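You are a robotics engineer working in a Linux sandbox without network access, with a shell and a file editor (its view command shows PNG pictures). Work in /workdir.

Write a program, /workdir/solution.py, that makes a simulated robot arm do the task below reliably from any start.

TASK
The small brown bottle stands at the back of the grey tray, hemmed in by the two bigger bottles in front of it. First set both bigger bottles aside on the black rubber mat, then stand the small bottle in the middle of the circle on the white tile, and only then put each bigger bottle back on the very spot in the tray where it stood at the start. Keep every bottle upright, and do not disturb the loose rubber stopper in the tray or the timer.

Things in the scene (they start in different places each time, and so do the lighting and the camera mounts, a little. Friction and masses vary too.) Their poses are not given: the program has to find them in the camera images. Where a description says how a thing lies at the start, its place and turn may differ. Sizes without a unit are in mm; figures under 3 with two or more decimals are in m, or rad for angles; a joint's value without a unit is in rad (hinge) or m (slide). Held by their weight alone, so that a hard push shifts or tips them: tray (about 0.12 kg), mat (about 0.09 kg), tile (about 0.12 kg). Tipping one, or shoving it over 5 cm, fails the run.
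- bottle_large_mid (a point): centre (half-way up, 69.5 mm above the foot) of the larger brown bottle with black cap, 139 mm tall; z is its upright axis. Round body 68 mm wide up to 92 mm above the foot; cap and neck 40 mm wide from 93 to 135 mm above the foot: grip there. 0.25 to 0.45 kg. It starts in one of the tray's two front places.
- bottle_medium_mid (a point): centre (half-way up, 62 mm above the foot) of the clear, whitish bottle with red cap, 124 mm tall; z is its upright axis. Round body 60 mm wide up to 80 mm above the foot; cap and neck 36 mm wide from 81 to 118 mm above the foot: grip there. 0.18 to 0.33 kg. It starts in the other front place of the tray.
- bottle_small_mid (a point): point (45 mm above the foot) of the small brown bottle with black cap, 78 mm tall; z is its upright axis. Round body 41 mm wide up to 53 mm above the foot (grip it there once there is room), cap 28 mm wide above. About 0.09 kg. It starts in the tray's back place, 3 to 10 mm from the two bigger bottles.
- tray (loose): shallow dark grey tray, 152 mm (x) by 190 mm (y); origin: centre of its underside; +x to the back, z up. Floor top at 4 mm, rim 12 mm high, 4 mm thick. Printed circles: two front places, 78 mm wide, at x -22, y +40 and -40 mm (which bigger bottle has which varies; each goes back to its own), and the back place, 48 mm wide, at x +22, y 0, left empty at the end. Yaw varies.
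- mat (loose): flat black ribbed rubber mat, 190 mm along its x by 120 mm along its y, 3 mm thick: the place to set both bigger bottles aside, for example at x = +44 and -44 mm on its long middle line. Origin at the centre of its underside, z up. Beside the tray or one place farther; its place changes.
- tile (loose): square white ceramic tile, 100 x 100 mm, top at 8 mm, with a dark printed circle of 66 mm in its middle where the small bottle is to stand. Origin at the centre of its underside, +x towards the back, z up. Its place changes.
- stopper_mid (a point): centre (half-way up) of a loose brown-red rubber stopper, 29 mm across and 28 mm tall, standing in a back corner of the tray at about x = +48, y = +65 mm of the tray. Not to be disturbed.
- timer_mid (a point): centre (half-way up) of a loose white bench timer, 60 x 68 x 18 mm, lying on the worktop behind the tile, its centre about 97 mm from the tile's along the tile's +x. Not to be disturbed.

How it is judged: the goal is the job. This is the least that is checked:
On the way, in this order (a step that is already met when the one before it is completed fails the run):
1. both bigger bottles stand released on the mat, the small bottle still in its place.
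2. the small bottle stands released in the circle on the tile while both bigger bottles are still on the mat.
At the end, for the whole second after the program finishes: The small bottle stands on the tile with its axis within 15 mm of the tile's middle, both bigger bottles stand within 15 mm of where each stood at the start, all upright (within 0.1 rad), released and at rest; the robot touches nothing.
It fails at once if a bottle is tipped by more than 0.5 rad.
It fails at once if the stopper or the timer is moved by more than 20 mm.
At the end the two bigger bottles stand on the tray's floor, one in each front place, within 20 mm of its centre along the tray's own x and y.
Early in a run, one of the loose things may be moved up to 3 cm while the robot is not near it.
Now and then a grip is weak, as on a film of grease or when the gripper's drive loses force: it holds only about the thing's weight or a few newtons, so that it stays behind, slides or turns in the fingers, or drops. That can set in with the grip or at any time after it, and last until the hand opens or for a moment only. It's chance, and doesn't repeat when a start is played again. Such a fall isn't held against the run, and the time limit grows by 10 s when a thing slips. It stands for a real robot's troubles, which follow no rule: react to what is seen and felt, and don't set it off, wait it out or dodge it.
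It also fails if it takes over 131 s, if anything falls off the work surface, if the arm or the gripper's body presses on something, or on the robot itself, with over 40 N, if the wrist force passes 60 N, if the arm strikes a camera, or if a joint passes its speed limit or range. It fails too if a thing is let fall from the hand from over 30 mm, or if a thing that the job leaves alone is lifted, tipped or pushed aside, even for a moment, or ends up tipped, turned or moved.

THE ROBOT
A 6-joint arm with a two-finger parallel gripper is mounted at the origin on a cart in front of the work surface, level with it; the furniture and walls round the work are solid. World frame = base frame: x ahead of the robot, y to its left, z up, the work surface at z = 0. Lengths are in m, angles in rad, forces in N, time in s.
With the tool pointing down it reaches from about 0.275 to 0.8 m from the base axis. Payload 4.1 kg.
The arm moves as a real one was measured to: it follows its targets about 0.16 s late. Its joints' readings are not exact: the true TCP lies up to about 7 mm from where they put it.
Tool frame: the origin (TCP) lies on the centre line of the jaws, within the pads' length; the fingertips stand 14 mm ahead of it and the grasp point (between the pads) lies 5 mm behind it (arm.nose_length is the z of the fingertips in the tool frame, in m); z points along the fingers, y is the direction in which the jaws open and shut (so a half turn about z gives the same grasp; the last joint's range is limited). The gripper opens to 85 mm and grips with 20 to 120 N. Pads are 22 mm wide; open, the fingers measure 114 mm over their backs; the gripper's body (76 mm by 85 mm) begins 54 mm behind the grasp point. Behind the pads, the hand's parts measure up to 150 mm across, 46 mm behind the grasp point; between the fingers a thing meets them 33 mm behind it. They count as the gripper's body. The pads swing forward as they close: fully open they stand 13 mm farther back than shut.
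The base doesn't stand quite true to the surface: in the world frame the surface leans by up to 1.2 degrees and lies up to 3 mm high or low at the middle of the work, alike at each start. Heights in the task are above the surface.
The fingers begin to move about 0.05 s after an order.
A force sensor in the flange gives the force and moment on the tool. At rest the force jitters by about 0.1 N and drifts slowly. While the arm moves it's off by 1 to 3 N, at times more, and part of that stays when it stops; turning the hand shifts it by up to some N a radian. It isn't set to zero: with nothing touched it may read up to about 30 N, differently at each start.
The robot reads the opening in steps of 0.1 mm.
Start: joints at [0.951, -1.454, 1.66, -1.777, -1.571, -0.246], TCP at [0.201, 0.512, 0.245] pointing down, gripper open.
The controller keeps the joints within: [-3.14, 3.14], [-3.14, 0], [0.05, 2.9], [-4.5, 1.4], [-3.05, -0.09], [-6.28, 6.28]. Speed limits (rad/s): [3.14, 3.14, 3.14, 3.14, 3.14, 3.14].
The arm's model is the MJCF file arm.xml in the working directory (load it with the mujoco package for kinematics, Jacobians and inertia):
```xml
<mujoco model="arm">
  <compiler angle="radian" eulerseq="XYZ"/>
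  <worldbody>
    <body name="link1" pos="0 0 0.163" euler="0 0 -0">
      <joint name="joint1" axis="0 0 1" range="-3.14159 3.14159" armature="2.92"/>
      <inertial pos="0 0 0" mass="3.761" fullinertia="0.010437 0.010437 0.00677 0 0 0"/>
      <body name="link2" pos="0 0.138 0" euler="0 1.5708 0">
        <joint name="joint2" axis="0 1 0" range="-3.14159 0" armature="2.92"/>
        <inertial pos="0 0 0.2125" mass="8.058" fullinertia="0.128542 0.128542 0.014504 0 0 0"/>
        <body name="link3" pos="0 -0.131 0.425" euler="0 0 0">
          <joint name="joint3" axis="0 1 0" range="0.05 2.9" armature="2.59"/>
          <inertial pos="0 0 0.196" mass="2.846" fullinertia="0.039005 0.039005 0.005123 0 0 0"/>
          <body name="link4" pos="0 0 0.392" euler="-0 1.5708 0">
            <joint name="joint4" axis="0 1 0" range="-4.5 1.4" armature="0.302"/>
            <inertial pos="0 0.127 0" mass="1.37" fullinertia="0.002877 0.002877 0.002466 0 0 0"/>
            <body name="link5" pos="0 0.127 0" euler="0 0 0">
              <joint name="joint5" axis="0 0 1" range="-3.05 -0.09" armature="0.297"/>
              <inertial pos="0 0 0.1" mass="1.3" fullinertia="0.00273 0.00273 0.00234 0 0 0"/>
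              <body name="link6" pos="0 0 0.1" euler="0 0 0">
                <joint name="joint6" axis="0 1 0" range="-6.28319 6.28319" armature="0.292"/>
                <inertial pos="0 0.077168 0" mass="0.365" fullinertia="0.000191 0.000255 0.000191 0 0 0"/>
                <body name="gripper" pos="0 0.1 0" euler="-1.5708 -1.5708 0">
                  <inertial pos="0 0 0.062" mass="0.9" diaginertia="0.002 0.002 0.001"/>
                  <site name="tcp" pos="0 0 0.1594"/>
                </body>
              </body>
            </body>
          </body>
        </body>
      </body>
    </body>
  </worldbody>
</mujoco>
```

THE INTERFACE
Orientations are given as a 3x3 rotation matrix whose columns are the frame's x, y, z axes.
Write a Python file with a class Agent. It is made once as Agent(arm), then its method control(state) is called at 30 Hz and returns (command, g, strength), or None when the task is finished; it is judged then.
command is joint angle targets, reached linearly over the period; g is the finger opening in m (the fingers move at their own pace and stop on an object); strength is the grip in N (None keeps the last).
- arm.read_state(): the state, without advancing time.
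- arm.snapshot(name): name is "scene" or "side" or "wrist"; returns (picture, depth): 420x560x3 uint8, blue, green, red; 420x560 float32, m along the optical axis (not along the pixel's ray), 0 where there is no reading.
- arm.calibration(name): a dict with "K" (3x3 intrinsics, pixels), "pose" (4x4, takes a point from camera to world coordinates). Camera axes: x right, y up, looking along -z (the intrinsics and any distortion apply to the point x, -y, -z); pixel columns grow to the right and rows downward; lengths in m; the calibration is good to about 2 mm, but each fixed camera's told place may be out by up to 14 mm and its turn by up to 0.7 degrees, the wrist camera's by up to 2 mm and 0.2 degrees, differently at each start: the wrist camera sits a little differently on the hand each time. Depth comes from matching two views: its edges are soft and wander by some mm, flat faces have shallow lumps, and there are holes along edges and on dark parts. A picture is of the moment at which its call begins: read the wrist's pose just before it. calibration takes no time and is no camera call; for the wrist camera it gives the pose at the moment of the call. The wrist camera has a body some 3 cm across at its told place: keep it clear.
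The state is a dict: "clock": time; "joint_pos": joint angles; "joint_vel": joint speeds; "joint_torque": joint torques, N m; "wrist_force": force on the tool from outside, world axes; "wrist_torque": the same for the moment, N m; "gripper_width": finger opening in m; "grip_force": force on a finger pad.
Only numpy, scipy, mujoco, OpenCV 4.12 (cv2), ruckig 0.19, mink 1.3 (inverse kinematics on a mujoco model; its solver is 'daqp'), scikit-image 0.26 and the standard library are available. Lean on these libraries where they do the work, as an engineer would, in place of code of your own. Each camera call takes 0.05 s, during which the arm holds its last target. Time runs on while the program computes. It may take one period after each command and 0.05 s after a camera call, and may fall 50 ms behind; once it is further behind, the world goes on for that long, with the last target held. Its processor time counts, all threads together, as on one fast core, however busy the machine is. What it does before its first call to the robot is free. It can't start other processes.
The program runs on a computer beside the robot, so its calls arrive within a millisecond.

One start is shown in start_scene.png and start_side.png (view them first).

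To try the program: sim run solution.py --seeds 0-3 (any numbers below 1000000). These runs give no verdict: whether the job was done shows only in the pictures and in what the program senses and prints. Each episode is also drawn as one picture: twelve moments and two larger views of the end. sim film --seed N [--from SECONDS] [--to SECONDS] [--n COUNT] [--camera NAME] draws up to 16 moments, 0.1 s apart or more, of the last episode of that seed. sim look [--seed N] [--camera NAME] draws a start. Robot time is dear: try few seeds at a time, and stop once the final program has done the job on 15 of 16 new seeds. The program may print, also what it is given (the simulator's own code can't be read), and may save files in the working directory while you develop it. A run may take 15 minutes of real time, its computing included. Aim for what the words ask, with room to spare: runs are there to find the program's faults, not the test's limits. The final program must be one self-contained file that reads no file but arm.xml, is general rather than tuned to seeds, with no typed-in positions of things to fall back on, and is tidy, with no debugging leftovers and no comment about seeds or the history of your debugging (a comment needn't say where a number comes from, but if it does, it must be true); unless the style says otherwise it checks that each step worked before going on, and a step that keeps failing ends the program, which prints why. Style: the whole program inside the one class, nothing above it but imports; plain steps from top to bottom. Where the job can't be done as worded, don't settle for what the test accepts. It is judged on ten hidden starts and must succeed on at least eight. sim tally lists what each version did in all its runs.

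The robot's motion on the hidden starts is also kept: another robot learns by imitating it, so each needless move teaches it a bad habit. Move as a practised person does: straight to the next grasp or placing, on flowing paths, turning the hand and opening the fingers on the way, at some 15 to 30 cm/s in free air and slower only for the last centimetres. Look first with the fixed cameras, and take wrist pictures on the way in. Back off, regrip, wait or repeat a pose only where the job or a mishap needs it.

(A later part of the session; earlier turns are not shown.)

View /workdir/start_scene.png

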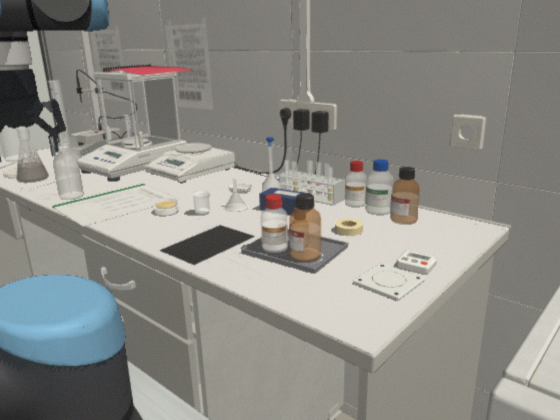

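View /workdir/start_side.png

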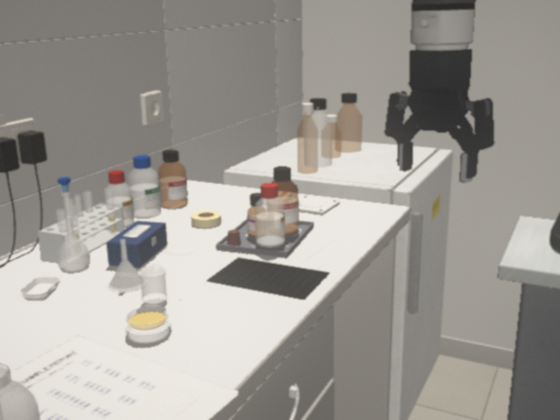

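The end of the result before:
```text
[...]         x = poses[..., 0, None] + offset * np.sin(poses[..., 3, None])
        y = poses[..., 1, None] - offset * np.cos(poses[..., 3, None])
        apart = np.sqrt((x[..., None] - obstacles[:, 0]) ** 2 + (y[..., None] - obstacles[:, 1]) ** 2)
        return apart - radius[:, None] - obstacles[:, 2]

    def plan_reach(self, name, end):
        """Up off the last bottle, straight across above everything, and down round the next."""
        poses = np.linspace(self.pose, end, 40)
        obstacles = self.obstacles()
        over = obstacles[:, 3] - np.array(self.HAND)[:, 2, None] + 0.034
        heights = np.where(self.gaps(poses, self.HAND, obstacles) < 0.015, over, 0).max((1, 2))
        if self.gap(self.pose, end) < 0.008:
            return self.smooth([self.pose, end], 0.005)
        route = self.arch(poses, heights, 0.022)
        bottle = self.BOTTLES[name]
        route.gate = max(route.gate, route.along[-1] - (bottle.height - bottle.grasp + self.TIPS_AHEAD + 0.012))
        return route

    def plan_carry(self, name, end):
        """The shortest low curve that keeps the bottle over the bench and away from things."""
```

```bash
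cd /workdir; sim film --seed 18 --from 33.0 --to 33.72 --n 8 --camera wrist; sed -n '400,$p' solution.py; awk 'length>110{print FILENAME": "NR": "length}' solution.py
```

```text
picture: /workdir/pics/part_6_18.png
        """The shortest low curve that keeps the bottle over the bench and away from things."""
        bottle = self.BOTTLES[name]
        hang = self.held.sole[2]
        parts = ((0.0, bottle.body, -hang),) + self.HAND
        chord = (end - self.pose)[:2]
        across = self.turn(chord, np.pi / 2) / max(np.linalg.norm(chord), 1e-6)
        handles = np.array([ahead * chord + aside * across for ahead, aside in product(
            (0.05, 0.33), (0, 0.03, -0.03, 0.06, -0.06, 0.1, -0.1, 0.14, -0.14, 0.19, -0.19))])
        first, second = np.array(list(product(handles, handles))).transpose(1, 0, 2)[:, :, None]
        t = np.linspace(0, 1, 32)[:, None]
        poses = np.tile(self.pose + t * (end - self.pose), (len(first), 1, 1))
        poses[..., :2] = (self.pose[:2] + t * t * (3 - 2 * t) * chord
                          + 3 * t * (1 - t) * ((1 - t) * first - t * second))
        steps = np.linalg.norm(np.diff(poses[..., :2], axis=1, prepend=poses[:, :1, :2]), axis=2)
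        gone = steps.cumsum(1)
        length = gone[:, -1:]
        poses[..., 3:] = self.pose[3:] + (gone / np.maximum(length, 1e-6))[..., None] * (end - self.pose)[3:]

        # Close neighbours at either end are allowed, provided the curve leads away from them.
        obstacles = self.obstacles(skip=name)
        gaps = self.gaps(poses, parts, obstacles)
        margin = np.minimum(gaps[:, :1] + 0.25 * gone[..., None, None],
                            gaps[:, -1:] + 0.25 * (length - gone)[..., None, None]).clip(None, 0.020)
        over = obstacles[:, 3] - np.array(parts)[:, 2, None] + 0.012
        low = bottle.height + self.TIPS_AHEAD + 0.012  # a bottle that drops is not dragged over
        heights = np.where(gaps < margin - 0.001, over, 0).max((2, 3)).clip(low)
        climb = heights.max(1) - low
        cramped = (steps * (bottle.body + 0.02 - self.room_at(poses[..., :2])).clip(0)).sum(1)
        bends = np.linalg.norm(np.diff(poses[..., :2], 2, axis=1), axis=2).sum(1)
        best = np.argmin(length[:, 0] + 2.5 * climb + 0.15 * (climb > 0) + 150 * cramped + bends)
        return self.arch(poses[best], heights[best], 0.014)

    def arch(self, poses, heights, rounding):
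        """Joins both ends of a level curve by the tautest line that keeps above the heights."""
        gone = np.r_[0, np.linalg.norm(np.diff(poses[:, :2], axis=0), axis=1).cumsum()]
        z = heights + poses[:, :2] @ self.plane[:2] + self.plane[2]
        z[[0, -1]] = np.maximum(z[[0, -1]], poses[[0, -1], 2])
        for i, j in zip(*np.triu_indices(len(z), 2)):
            z[i:j] = np.maximum(z[i:j], np.interp(gone[i:j], gone[[i, j]], z[[i, j]]))
        raised = poses.copy()
        raised[:, 2] = z
        share = gone / max(gone[-1], 1e-6)
        raised[:, 3:] = poses[0, 3:] + share[:, None] * (poses[-1] - poses[0])[3:]
        return self.smooth([poses[0], *raised, poses[-1]], rounding)

    def smooth(self, corners, rounding):
        """Rounds a chain of poses into a route with a speed limit at every millimetre."""
        corners = np.array(corners)
        marks = np.r_[0, (np.linalg.norm(np.diff(corners[:, :3], axis=0), axis=1) + 1e-6).cumsum()]
        samples = np.linspace(0, marks[-1], int(marks[-1] / 0.001) + 5)
        poses = np.stack([np.interp(samples, marks, c) for c in corners.T], 1)
        pad = int(4000 * rounding) + 1
        padded = np.pad(poses, ((pad, pad), (0, 0)), "reflect", reflect_type="odd")
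        poses = ndimage.gaussian_filter1d(padded, 1000 * rounding, axis=0)[pad:-pad]
        along = np.r_[0, (np.linalg.norm(np.diff(poses[:, :3], axis=0), axis=1) + 1e-6).cumsum()]

        heading = np.gradient(poses, along, axis=0)
        bend = np.linalg.norm(np.gradient(heading[:, :3], along, axis=0), axis=1)
        speed = np.minimum.reduce([
            np.sqrt(0.9 / (bend + 1e-6)), 1.5 / (np.abs(heading[:, 3]) + 1e-6),
            0.03 + 4.0 * (along[-1] - along), (0.05 if self.held else 0.15) + 3.0 * along,
        ]).clip(None, self.CARRY_SPEED if self.held else self.FREE_SPEED)
        braking = speed ** 2 + 1.2 * along
        speed = np.sqrt(np.minimum.accumulate(braking[::-1])[::-1] - 1.2 * along)

        ascent, descent = np.interp(marks[[1, -2]], samples, along)
        share = np.interp(along, (ascent, descent), (0, 1)) if descent > ascent + 0.01 else along / along[-1]
        return SimpleNamespace(poses=poses, along=along, speed=speed, ascent=ascent, gate=descent,
                               blend=share * share * (3 - 2 * share))

    # ---------------------------------------------------------------- seeing

    def survey(self):
        """Finds everything roughly, and the free part of the bench, with the fixed cameras."""
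        views = [self.view("scene"), self.view("side")]
        pair = self.find_cap_pair(views[0]) or self.find_cap_pair(views[1])
        if not pair:
            raise RuntimeError("the two bigger bottles were not found")
        large, medium = pair
        back = self.turn(large - medium, np.pi / 2) / self.gap(large, medium)
        back *= np.sign(back @ large)
        tray = (large + medium) / 2 + 0.022 * back
        self.plates["tray"] = np.r_[tray, np.arctan2(back[1], back[0])]
        for name, place in (("large", large), ("medium", medium), ("small", tray + 0.022 * back)):
            self.feet[name] = np.r_[place, self.PLATES["tray"].top]

        cell = 0.005
        grid = self.grid((self.REACH / 2 + 0.1, 0.0), (self.REACH / 2, self.REACH), cell)
        maps = []
        for view in views:
            height = self.from_above(view, view.height, grid, 0.004)
            grey = self.from_above(view, view.grey, grid, 0.004)
            bench = np.abs(height) < 0.006
            relief = height - self.local_mean(height, bench & (grey > 0.7), 0.06 / cell)
            flat = (np.abs(height) < 0.014) & ~self.covers("tray", grid, 0.02)
            maps.append(SimpleNamespace(height=height, relief=relief, grey=grey, flat=flat))
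        self.find_plate("mat", grid, np.arange(-90, 90, 8),
                        [np.where(m.grey < 0.42, 1, -1) * m.flat for m in maps])
        beside = ~self.covers("mat", grid, 0.005)
        self.find_plate("tile", grid, np.arange(-42, 43, 7),
                        [((m.relief - 0.0035) / 0.002).clip(-1, 1) * (m.flat & beside) for m in maps])

        heights = np.array([m.height for m in maps])
        blocked = (heights < -0.02).any(0) & ~(np.abs(heights) < 0.008).any(0)
        for view in views:
            tall = view.points[(view.height > 0.015) & (view.height < 0.15)]
            edges = [np.r_[a, a[-1] + cell] - cell / 2 for a in (grid[:, 0, 0], grid[0, :, 1])]
            blocked |= np.histogram2d(tall[:, 0], tall[:, 1], edges)[0] > 2
        timer = self.on_plate("tile", (0.097, 0.0))
        blocked &= ~self.covers("tray", grid, 0.025) & (np.linalg.norm(grid - timer, axis=2) > 0.075)
        blocked = remove_small_objects(blocked, max_size=6, connectivity=2)
        self.room = SimpleNamespace(map=ndimage.distance_transform_edt(~blocked) * cell,
                                    corner=grid[0, 0], cell=cell)

    def find_cap_pair(self, view):
        """The black and the red cap that stand side by side within reach."""
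        near = (view.height > 0.105) & (view.height < 0.15)
        radius = np.hypot(view.points[..., 0], view.points[..., 1])
        near &= (radius > 0.275) & (radius < self.REACH)
        blue, green, red = view.picture.astype(np.float32).transpose(2, 0, 1)
        is_red = (red > 1.5 * green + 5) & (green < 1.15 * blue + 5)
        caps = []
        for mask in (near & ~is_red & (view.grey < 0.4) & (view.height > 0.122), near & is_red):
            if mask.sum() < 25:
                return None
            face = np.median(view.points[mask][:, :2], axis=0)
            sight = face - view.pose[:2, 3]
            caps.append(face + 0.012 * sight / np.linalg.norm(sight))
        return caps if 0.06 < self.gap(*caps) < 0.105 else None

    def find_plate(self, name, grid, degrees, evidence):
        """Searches the whole reach for a plate and keeps the best match of any camera."""
        cell, size = grid[1, 0, 0] - grid[0, 0, 0], self.PLATES[name].size
        reachable = np.linalg.norm(grid, axis=2) < self.REACH - 0.02
        best = 0.25 * np.prod(size) / cell ** 2
        for yaw in np.radians(degrees):
            stencil = self.stencil(size, yaw, cell, 0.015)
            for signs in evidence:
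                score = reachable * cv2.filter2D(np.nan_to_num(signs).astype(np.float32), -1, stencil)
                if score.max() > best:
                    best = score.max()
                    self.plates[name] = np.r_[grid.reshape(-1, 2)[score.argmax()], yaw]
        if name not in self.plates:
            raise RuntimeError(f"the {name} was not found")

    def see_scene(self, view, skip=None):
        """Refreshes every plate and standing bottle that a wrist picture shows."""
        spots = {n: self.in_tray(foot) for n, foot in self.feet.items() if n not in self.seen}
        for name, plate in self.PLATES.items():
            turns = np.radians(np.arange(-6, 7, 2) if name in self.seen else np.arange(-15, 16, 3))
            fit = self.match(partial(self.plate_signs, view, plate), plate.size, self.plates[name],
                             turns, search=0.06, cell=0.002)
            if fit and fit.share > 0.15:
                self.plates[name] = fit.pose
                if fit.spread < 0.0025:
                    self.seen[name] = view.clock
        for name, foot in self.feet.items():
            if name in spots:
                foot[:2] = self.on_plate("tray", spots[name])
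            if name != skip and name not in self.leaning and not (self.held and self.held.name == name):
                self.see_cap(view, name, foot, 0.05)

    def plate_signs(self, view, plate, grid):
        height = self.from_above(view, view.height, grid, plate.top)
        below = height < max(plate.top - 0.0025, plate.top / 2)
        on = ~below & (height < plate.top + 0.0025)
        if not plate.rim:
            return np.select([on, height < 0.016], [1, -1])
        on |= np.abs(self.from_above(view, view.height, grid, plate.rim) - plate.rim) < 0.003
        return np.select([on, below], [1, -1])

    def see_cap(self, view, name, guess, search):
        """Looks for the flat top of a bottle whose foot is near the guess (x, y, height)."""
        bottle = self.BOTTLES[name]
        top = guess[2] + bottle.height

        def signs(grid):
            height = self.from_above(view, view.height, grid, top)
            return np.select([height < top - 0.003, height < top + 0.004], [-1, 1])

        fit = self.match(signs, bottle.cap, np.r_[guess[:2], 0], [0.0], search, cell=0.001)
        if not (fit and fit.share > 0.55 and fit.spread < 0.0015):
            return False
        patch = self.grid(fit.pose[:2], (0.6 * bottle.cap,) * 2, 0.001)
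        heights = self.from_above(view, view.height, patch, top)
        on = np.abs(heights - top) < 0.005
        face = self.fit_plane(np.c_[patch[on], heights[on]], 0.001)
        if np.hypot(*face[:2]) > 0.04:
            return False
        floor = face @ (*fit.pose[:2], 1.0) - bottle.height
        self.feet[name] = np.r_[fit.pose[:2] - bottle.height * self.up()[:2], floor]
        self.seen[name] = view.clock
        return True

    def see_stray(self, view, name):
        """Looks near the hand for the top of a bottle, which may be leaning on an edge."""
        bottle = self.BOTTLES[name]
        points = view.points[(view.height > bottle.height - 0.014) & (view.height < bottle.height + 0.018)]
        points = points[np.linalg.norm(points[:, :2] - self.feet[name][:2], axis=1) < 0.18]
        for x, y, radius, _ in self.obstacles(skip=name)[:2]:
            points = points[np.hypot(points[:, 0] - x, points[:, 1] - y) > radius + 0.003]
        if len(points) < 100:
            return False
        face = self.fit_plane(points, 0.001)
        top = points[np.abs(points[:, 2] - points[:, :2] @ face[:2] - face[2]) < 0.0015, :2]
        top = top[np.linalg.norm(top - np.median(top, axis=0), axis=1) < 1.3 * bottle.cap]
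        axis = np.r_[-face[:2], 1.0] / np.hypot(1.0, np.hypot(*face[:2]))
        if len(top) < 80 or axis[2] < np.cos(0.45):
            return False
        centre, radius = cv2.minEnclosingCircle(top)
        if abs(radius - bottle.cap) > 0.005:
            return False
        if axis @ self.up() < np.cos(0.04):
            self.leaning[name] = axis
        foot = np.r_[centre, face @ (*centre, 1.0)] - bottle.height * self.leaning.get(name, self.up())
        self.feet[name] = self.on_bench(foot)
        return True

    def see_held(self, view):
        """Measures the top of the held bottle, and its turn between the pads, in the hand's frame."""
        held, bottle = self.held, self.BOTTLES[self.held.name]
        if self.fingers_empty():
            return False
        points = view.points[(view.depth > 0.05) & (view.depth < 0.22)][::2]
        points = (points - view.hand[:3]) @ self.hand_frame(view.hand)
        points = points[(np.abs(points[:, 1]) < 0.6 * bottle.cap) & (np.abs(points[:, 0]) < 0.035)
                        & (points[:, 2] > -0.042) & (points[:, 2] < 0.022)]
        middle = points[np.abs(points[:, 0]) < 0.6 * bottle.cap]
        if len(middle) < 40:
            return False
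        face = self.fit_plane(middle, 0.001)
        if abs(face[0]) > 0.6:
            return False
        top = points[np.abs(points[:, 2] - points[:, :2] @ face[:2] - face[2]) < 0.0015]
        x = np.percentile(top[:, 0], (2, 98)).mean()
        held.top = np.array([x, 0.0, face[2] + face[0] * x])
        held.tilt = np.arctan(face[0])
        tilt = held.tilt if abs(held.tilt) > 0.04 else 0.0
        held.axis = np.array([np.sin(tilt), 0.0, -np.cos(tilt)])
        held.sole = held.top - bottle.height * held.axis
        self.feet[held.name] = self.on_bench(view.hand[:3] + self.hand_frame(view.hand) @ held.sole)
        return True

    def match(self, judge, size, guess, turns, search, cell):
        """Fits a flat rectangle or disc near a guess (x, y, yaw), however much of it is hidden.

        judge(grid) marks places +1 (on it), -1 (off it) or 0 (hidden). Along a direction that
        the picture leaves open the guess is kept, and the spread of the result is large.
        """
        stencils = [self.stencil(size, guess[2] + turn, cell, 0.004) for turn in turns]
        inset = len(stencils[0]) // 2
        grid = self.grid(guess[:2], (search + inset * cell,) * 2, cell)
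        signs = judge(grid).astype(np.float32)
        area = stencils[0].clip(0).sum()
        if (signs > 0).sum() < 0.15 * area:
            return None
        scores = np.array([cv2.matchTemplate(signs, s, cv2.TM_CCORR) for s in stencils])
        k, i, j = np.unravel_index(scores.argmax(), scores.shape)
        votes = signs[i:i + 2 * inset + 1, j:j + 2 * inset + 1] * stencils[k]
        if -votes.clip(None, 0).sum() > 0.15 * votes.clip(0).sum():
            return None
        places = grid[inset:-inset, inset:-inset]
        belief = (scores - scores.max()) / (0.4 * np.sqrt(area))
        belief -= np.linalg.norm(places - guess[:2], axis=2) / 0.006
        weights = np.exp(belief - belief.max())
        weights /= weights.sum()
        place = np.tensordot(weights.sum(0), places)
        spread = np.sqrt((weights.sum(0) * ((places - place) ** 2).sum(2)).sum())
        return SimpleNamespace(pose=np.r_[place, guess[2] + weights.sum((1, 2)) @ turns], spread=spread,
                               share=(votes.clip(0) * (stencils[k] > 0)).sum() / area)

    def view(self, camera):
        """Takes a picture and works out each pixel's place and its height above the bench."""
        self.state = self.arm.read_state()
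        calibration = self.arm.calibration(camera)
        picture, depth = self.arm.snapshot(camera)
        lens, pose = calibration["K"].astype(np.float32), calibration["pose"].astype(np.float32)
        depth = np.where(depth > 0, depth, np.float32(np.nan))
        rows, columns = self.pixels
        points = cv2.transform(np.dstack([(columns - lens[0, 2]) / lens[0, 0] * depth,
                                          (lens[1, 2] - rows) / lens[1, 1] * depth, -depth]), pose[:3])
        grey = cv2.cvtColor(picture, cv2.COLOR_BGR2GRAY).astype(np.float32)

        sample, shade = points[::4, ::4], grey[::4, ::4]
        low = (np.abs(sample[..., 2]) < 0.04) & (sample[..., 0] > 0)
        low &= np.hypot(sample[..., 0], sample[..., 1]) < self.REACH + 0.1
        plane, white = self.plane, 255.0
        if low.sum() > 600:
            white = np.percentile(shade[low], 85)
            plane = self.fit_plane(sample[low & (shade > 0.75 * white)], 0.0012 if camera == "wrist" else 0.003)
        if camera == "wrist":
            self.plane = plane
        height = points @ np.float32([-plane[0], -plane[1], 1]) - np.float32(plane[2])
        return SimpleNamespace(picture=picture, depth=depth, points=points, height=height, grey=grey / white,
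                               lens=lens, pose=pose, plane=plane, hand=self.measured_pose(),
                               clock=self.state["clock"])

    def fit_plane(self, points, tolerance):
        """The plane z = a x + b y + c that most of the points lie on."""
        points = points[::len(points) // 2000 + 1].astype(float)
        terms, z = np.c_[points[:, :2], np.ones(len(points))], points[:, 2]
        triples = self.random.integers(len(z), size=(60, 3))
        planes = (np.linalg.pinv(terms[triples]) @ z[triples, None])[..., 0]
        plane = planes[(np.abs(terms @ planes.T - z[:, None]) < tolerance).sum(0).argmax()]
        for _ in range(3):
            on = np.abs(terms @ plane - z) < 1.5 * tolerance
            plane = np.linalg.lstsq(terms[on], z[on], rcond=None)[0]
        return plane

    @staticmethod
    def from_above(view, image, grid, level):
        """Resamples an image on a grid of places at a height above the bench."""
        points = np.dstack([grid, grid @ view.plane[:2] + view.plane[2] + level])
        x, y, z = ((points - view.pose[:3, 3]) @ view.pose[:3, :3]).transpose(2, 0, 1)
        distance = np.maximum(-z, 1e-3)
        columns = view.lens[0, 2] + view.lens[0, 0] * x / distance
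        rows = view.lens[1, 2] - view.lens[1, 1] * y / distance
        return cv2.remap(image, columns.astype(np.float32), rows.astype(np.float32),
                         cv2.INTER_NEAREST, borderValue=np.nan)

    def stencil(self, size, yaw, cell, border):
        """+1 inside a rectangle (two sizes) or a disc (one radius), -1 in a border round it."""
        is_disc = np.isscalar(size)
        half = (size if is_disc else np.hypot(*size) / 2) + 1.5 * border
        grid = self.grid((0, 0), (half, half), cell)
        if is_disc:
            outside = np.linalg.norm(grid, axis=2) - size
        else:
            along, across = np.abs(self.turn(grid, -yaw)).transpose(2, 0, 1)
            outside = np.maximum(along - size[0] / 2, across - size[1] / 2)
        return np.interp(outside, (-cell / 2, cell / 2, border, border + cell), (1, -1, -1, 0)).astype(np.float32)

    @staticmethod
    def local_mean(values, valid, blur):
        total = ndimage.gaussian_filter(np.where(valid, values, 0), blur)
        return total / (ndimage.gaussian_filter(valid.astype(np.float32), blur) + 1e-6)

    # ---------------------------------------------------------------- geometry

    def up(self):
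        normal = np.r_[-self.plane[:2], 1.0]
        return normal / np.linalg.norm(normal)

    def in_world(self, place):
        """The world point of (x, y, height above the bench)."""
        return np.r_[place[:2], place[2] + self.plane @ (place[0], place[1], 1.0)]

    def on_bench(self, point):
        """The (x, y, height above the bench) of a world point."""
        return np.r_[point[:2], point[2] - self.plane @ (point[0], point[1], 1.0)]

    def under_hand(self):
        return np.r_[self.pose[:2], self.ground(self.pose[None, :2], 0.0).max()]

    def on_plate(self, name, spot):
        x, y, yaw = self.plates[name]
        return self.turn(spot, yaw) + (x, y)

    def in_tray(self, place):
        x, y, yaw = self.plates["tray"]
        return self.turn(place[:2] - (x, y), -yaw)

    def covers(self, name, places, margin):
        x, y, yaw = self.plates[name]
        return (np.abs(self.turn(places - (x, y), -yaw)) < np.array(self.PLATES[name].size) / 2 + margin).all(-1)

    @staticmethod
    def hand_frame(pose):
        z = -np.r_[pose[4:], np.sqrt(1 - pose[4:] @ pose[4:])]
        x = np.array([np.cos(pose[3]), np.sin(pose[3]), 0.0])
        x[2] = -(x @ z) / z[2]
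        x /= np.linalg.norm(x)
        return np.c_[x, np.cross(z, x), z]

    @staticmethod
    def grid(centre, half, cell):
        x, y = (c + cell * np.arange(-round(h / cell), round(h / cell) + 1) for c, h in zip(centre, half))
        return np.dstack(np.meshgrid(x, y, indexing="ij"))

    @staticmethod
    def turn(points, yaw):
        return np.asarray(points) @ np.array([[np.cos(yaw), np.sin(yaw)], [-np.sin(yaw), np.cos(yaw)]])

    @staticmethod
    def gap(a, b):
        return np.hypot(a[0] - b[0], a[1] - b[1])
solution.py: 262: 111
solution.py: 396: 112
solution.py: 689: 112
solution.py: 730: 114
solution.py: 764: 113
```

View /workdir/pics/part_6_18.png

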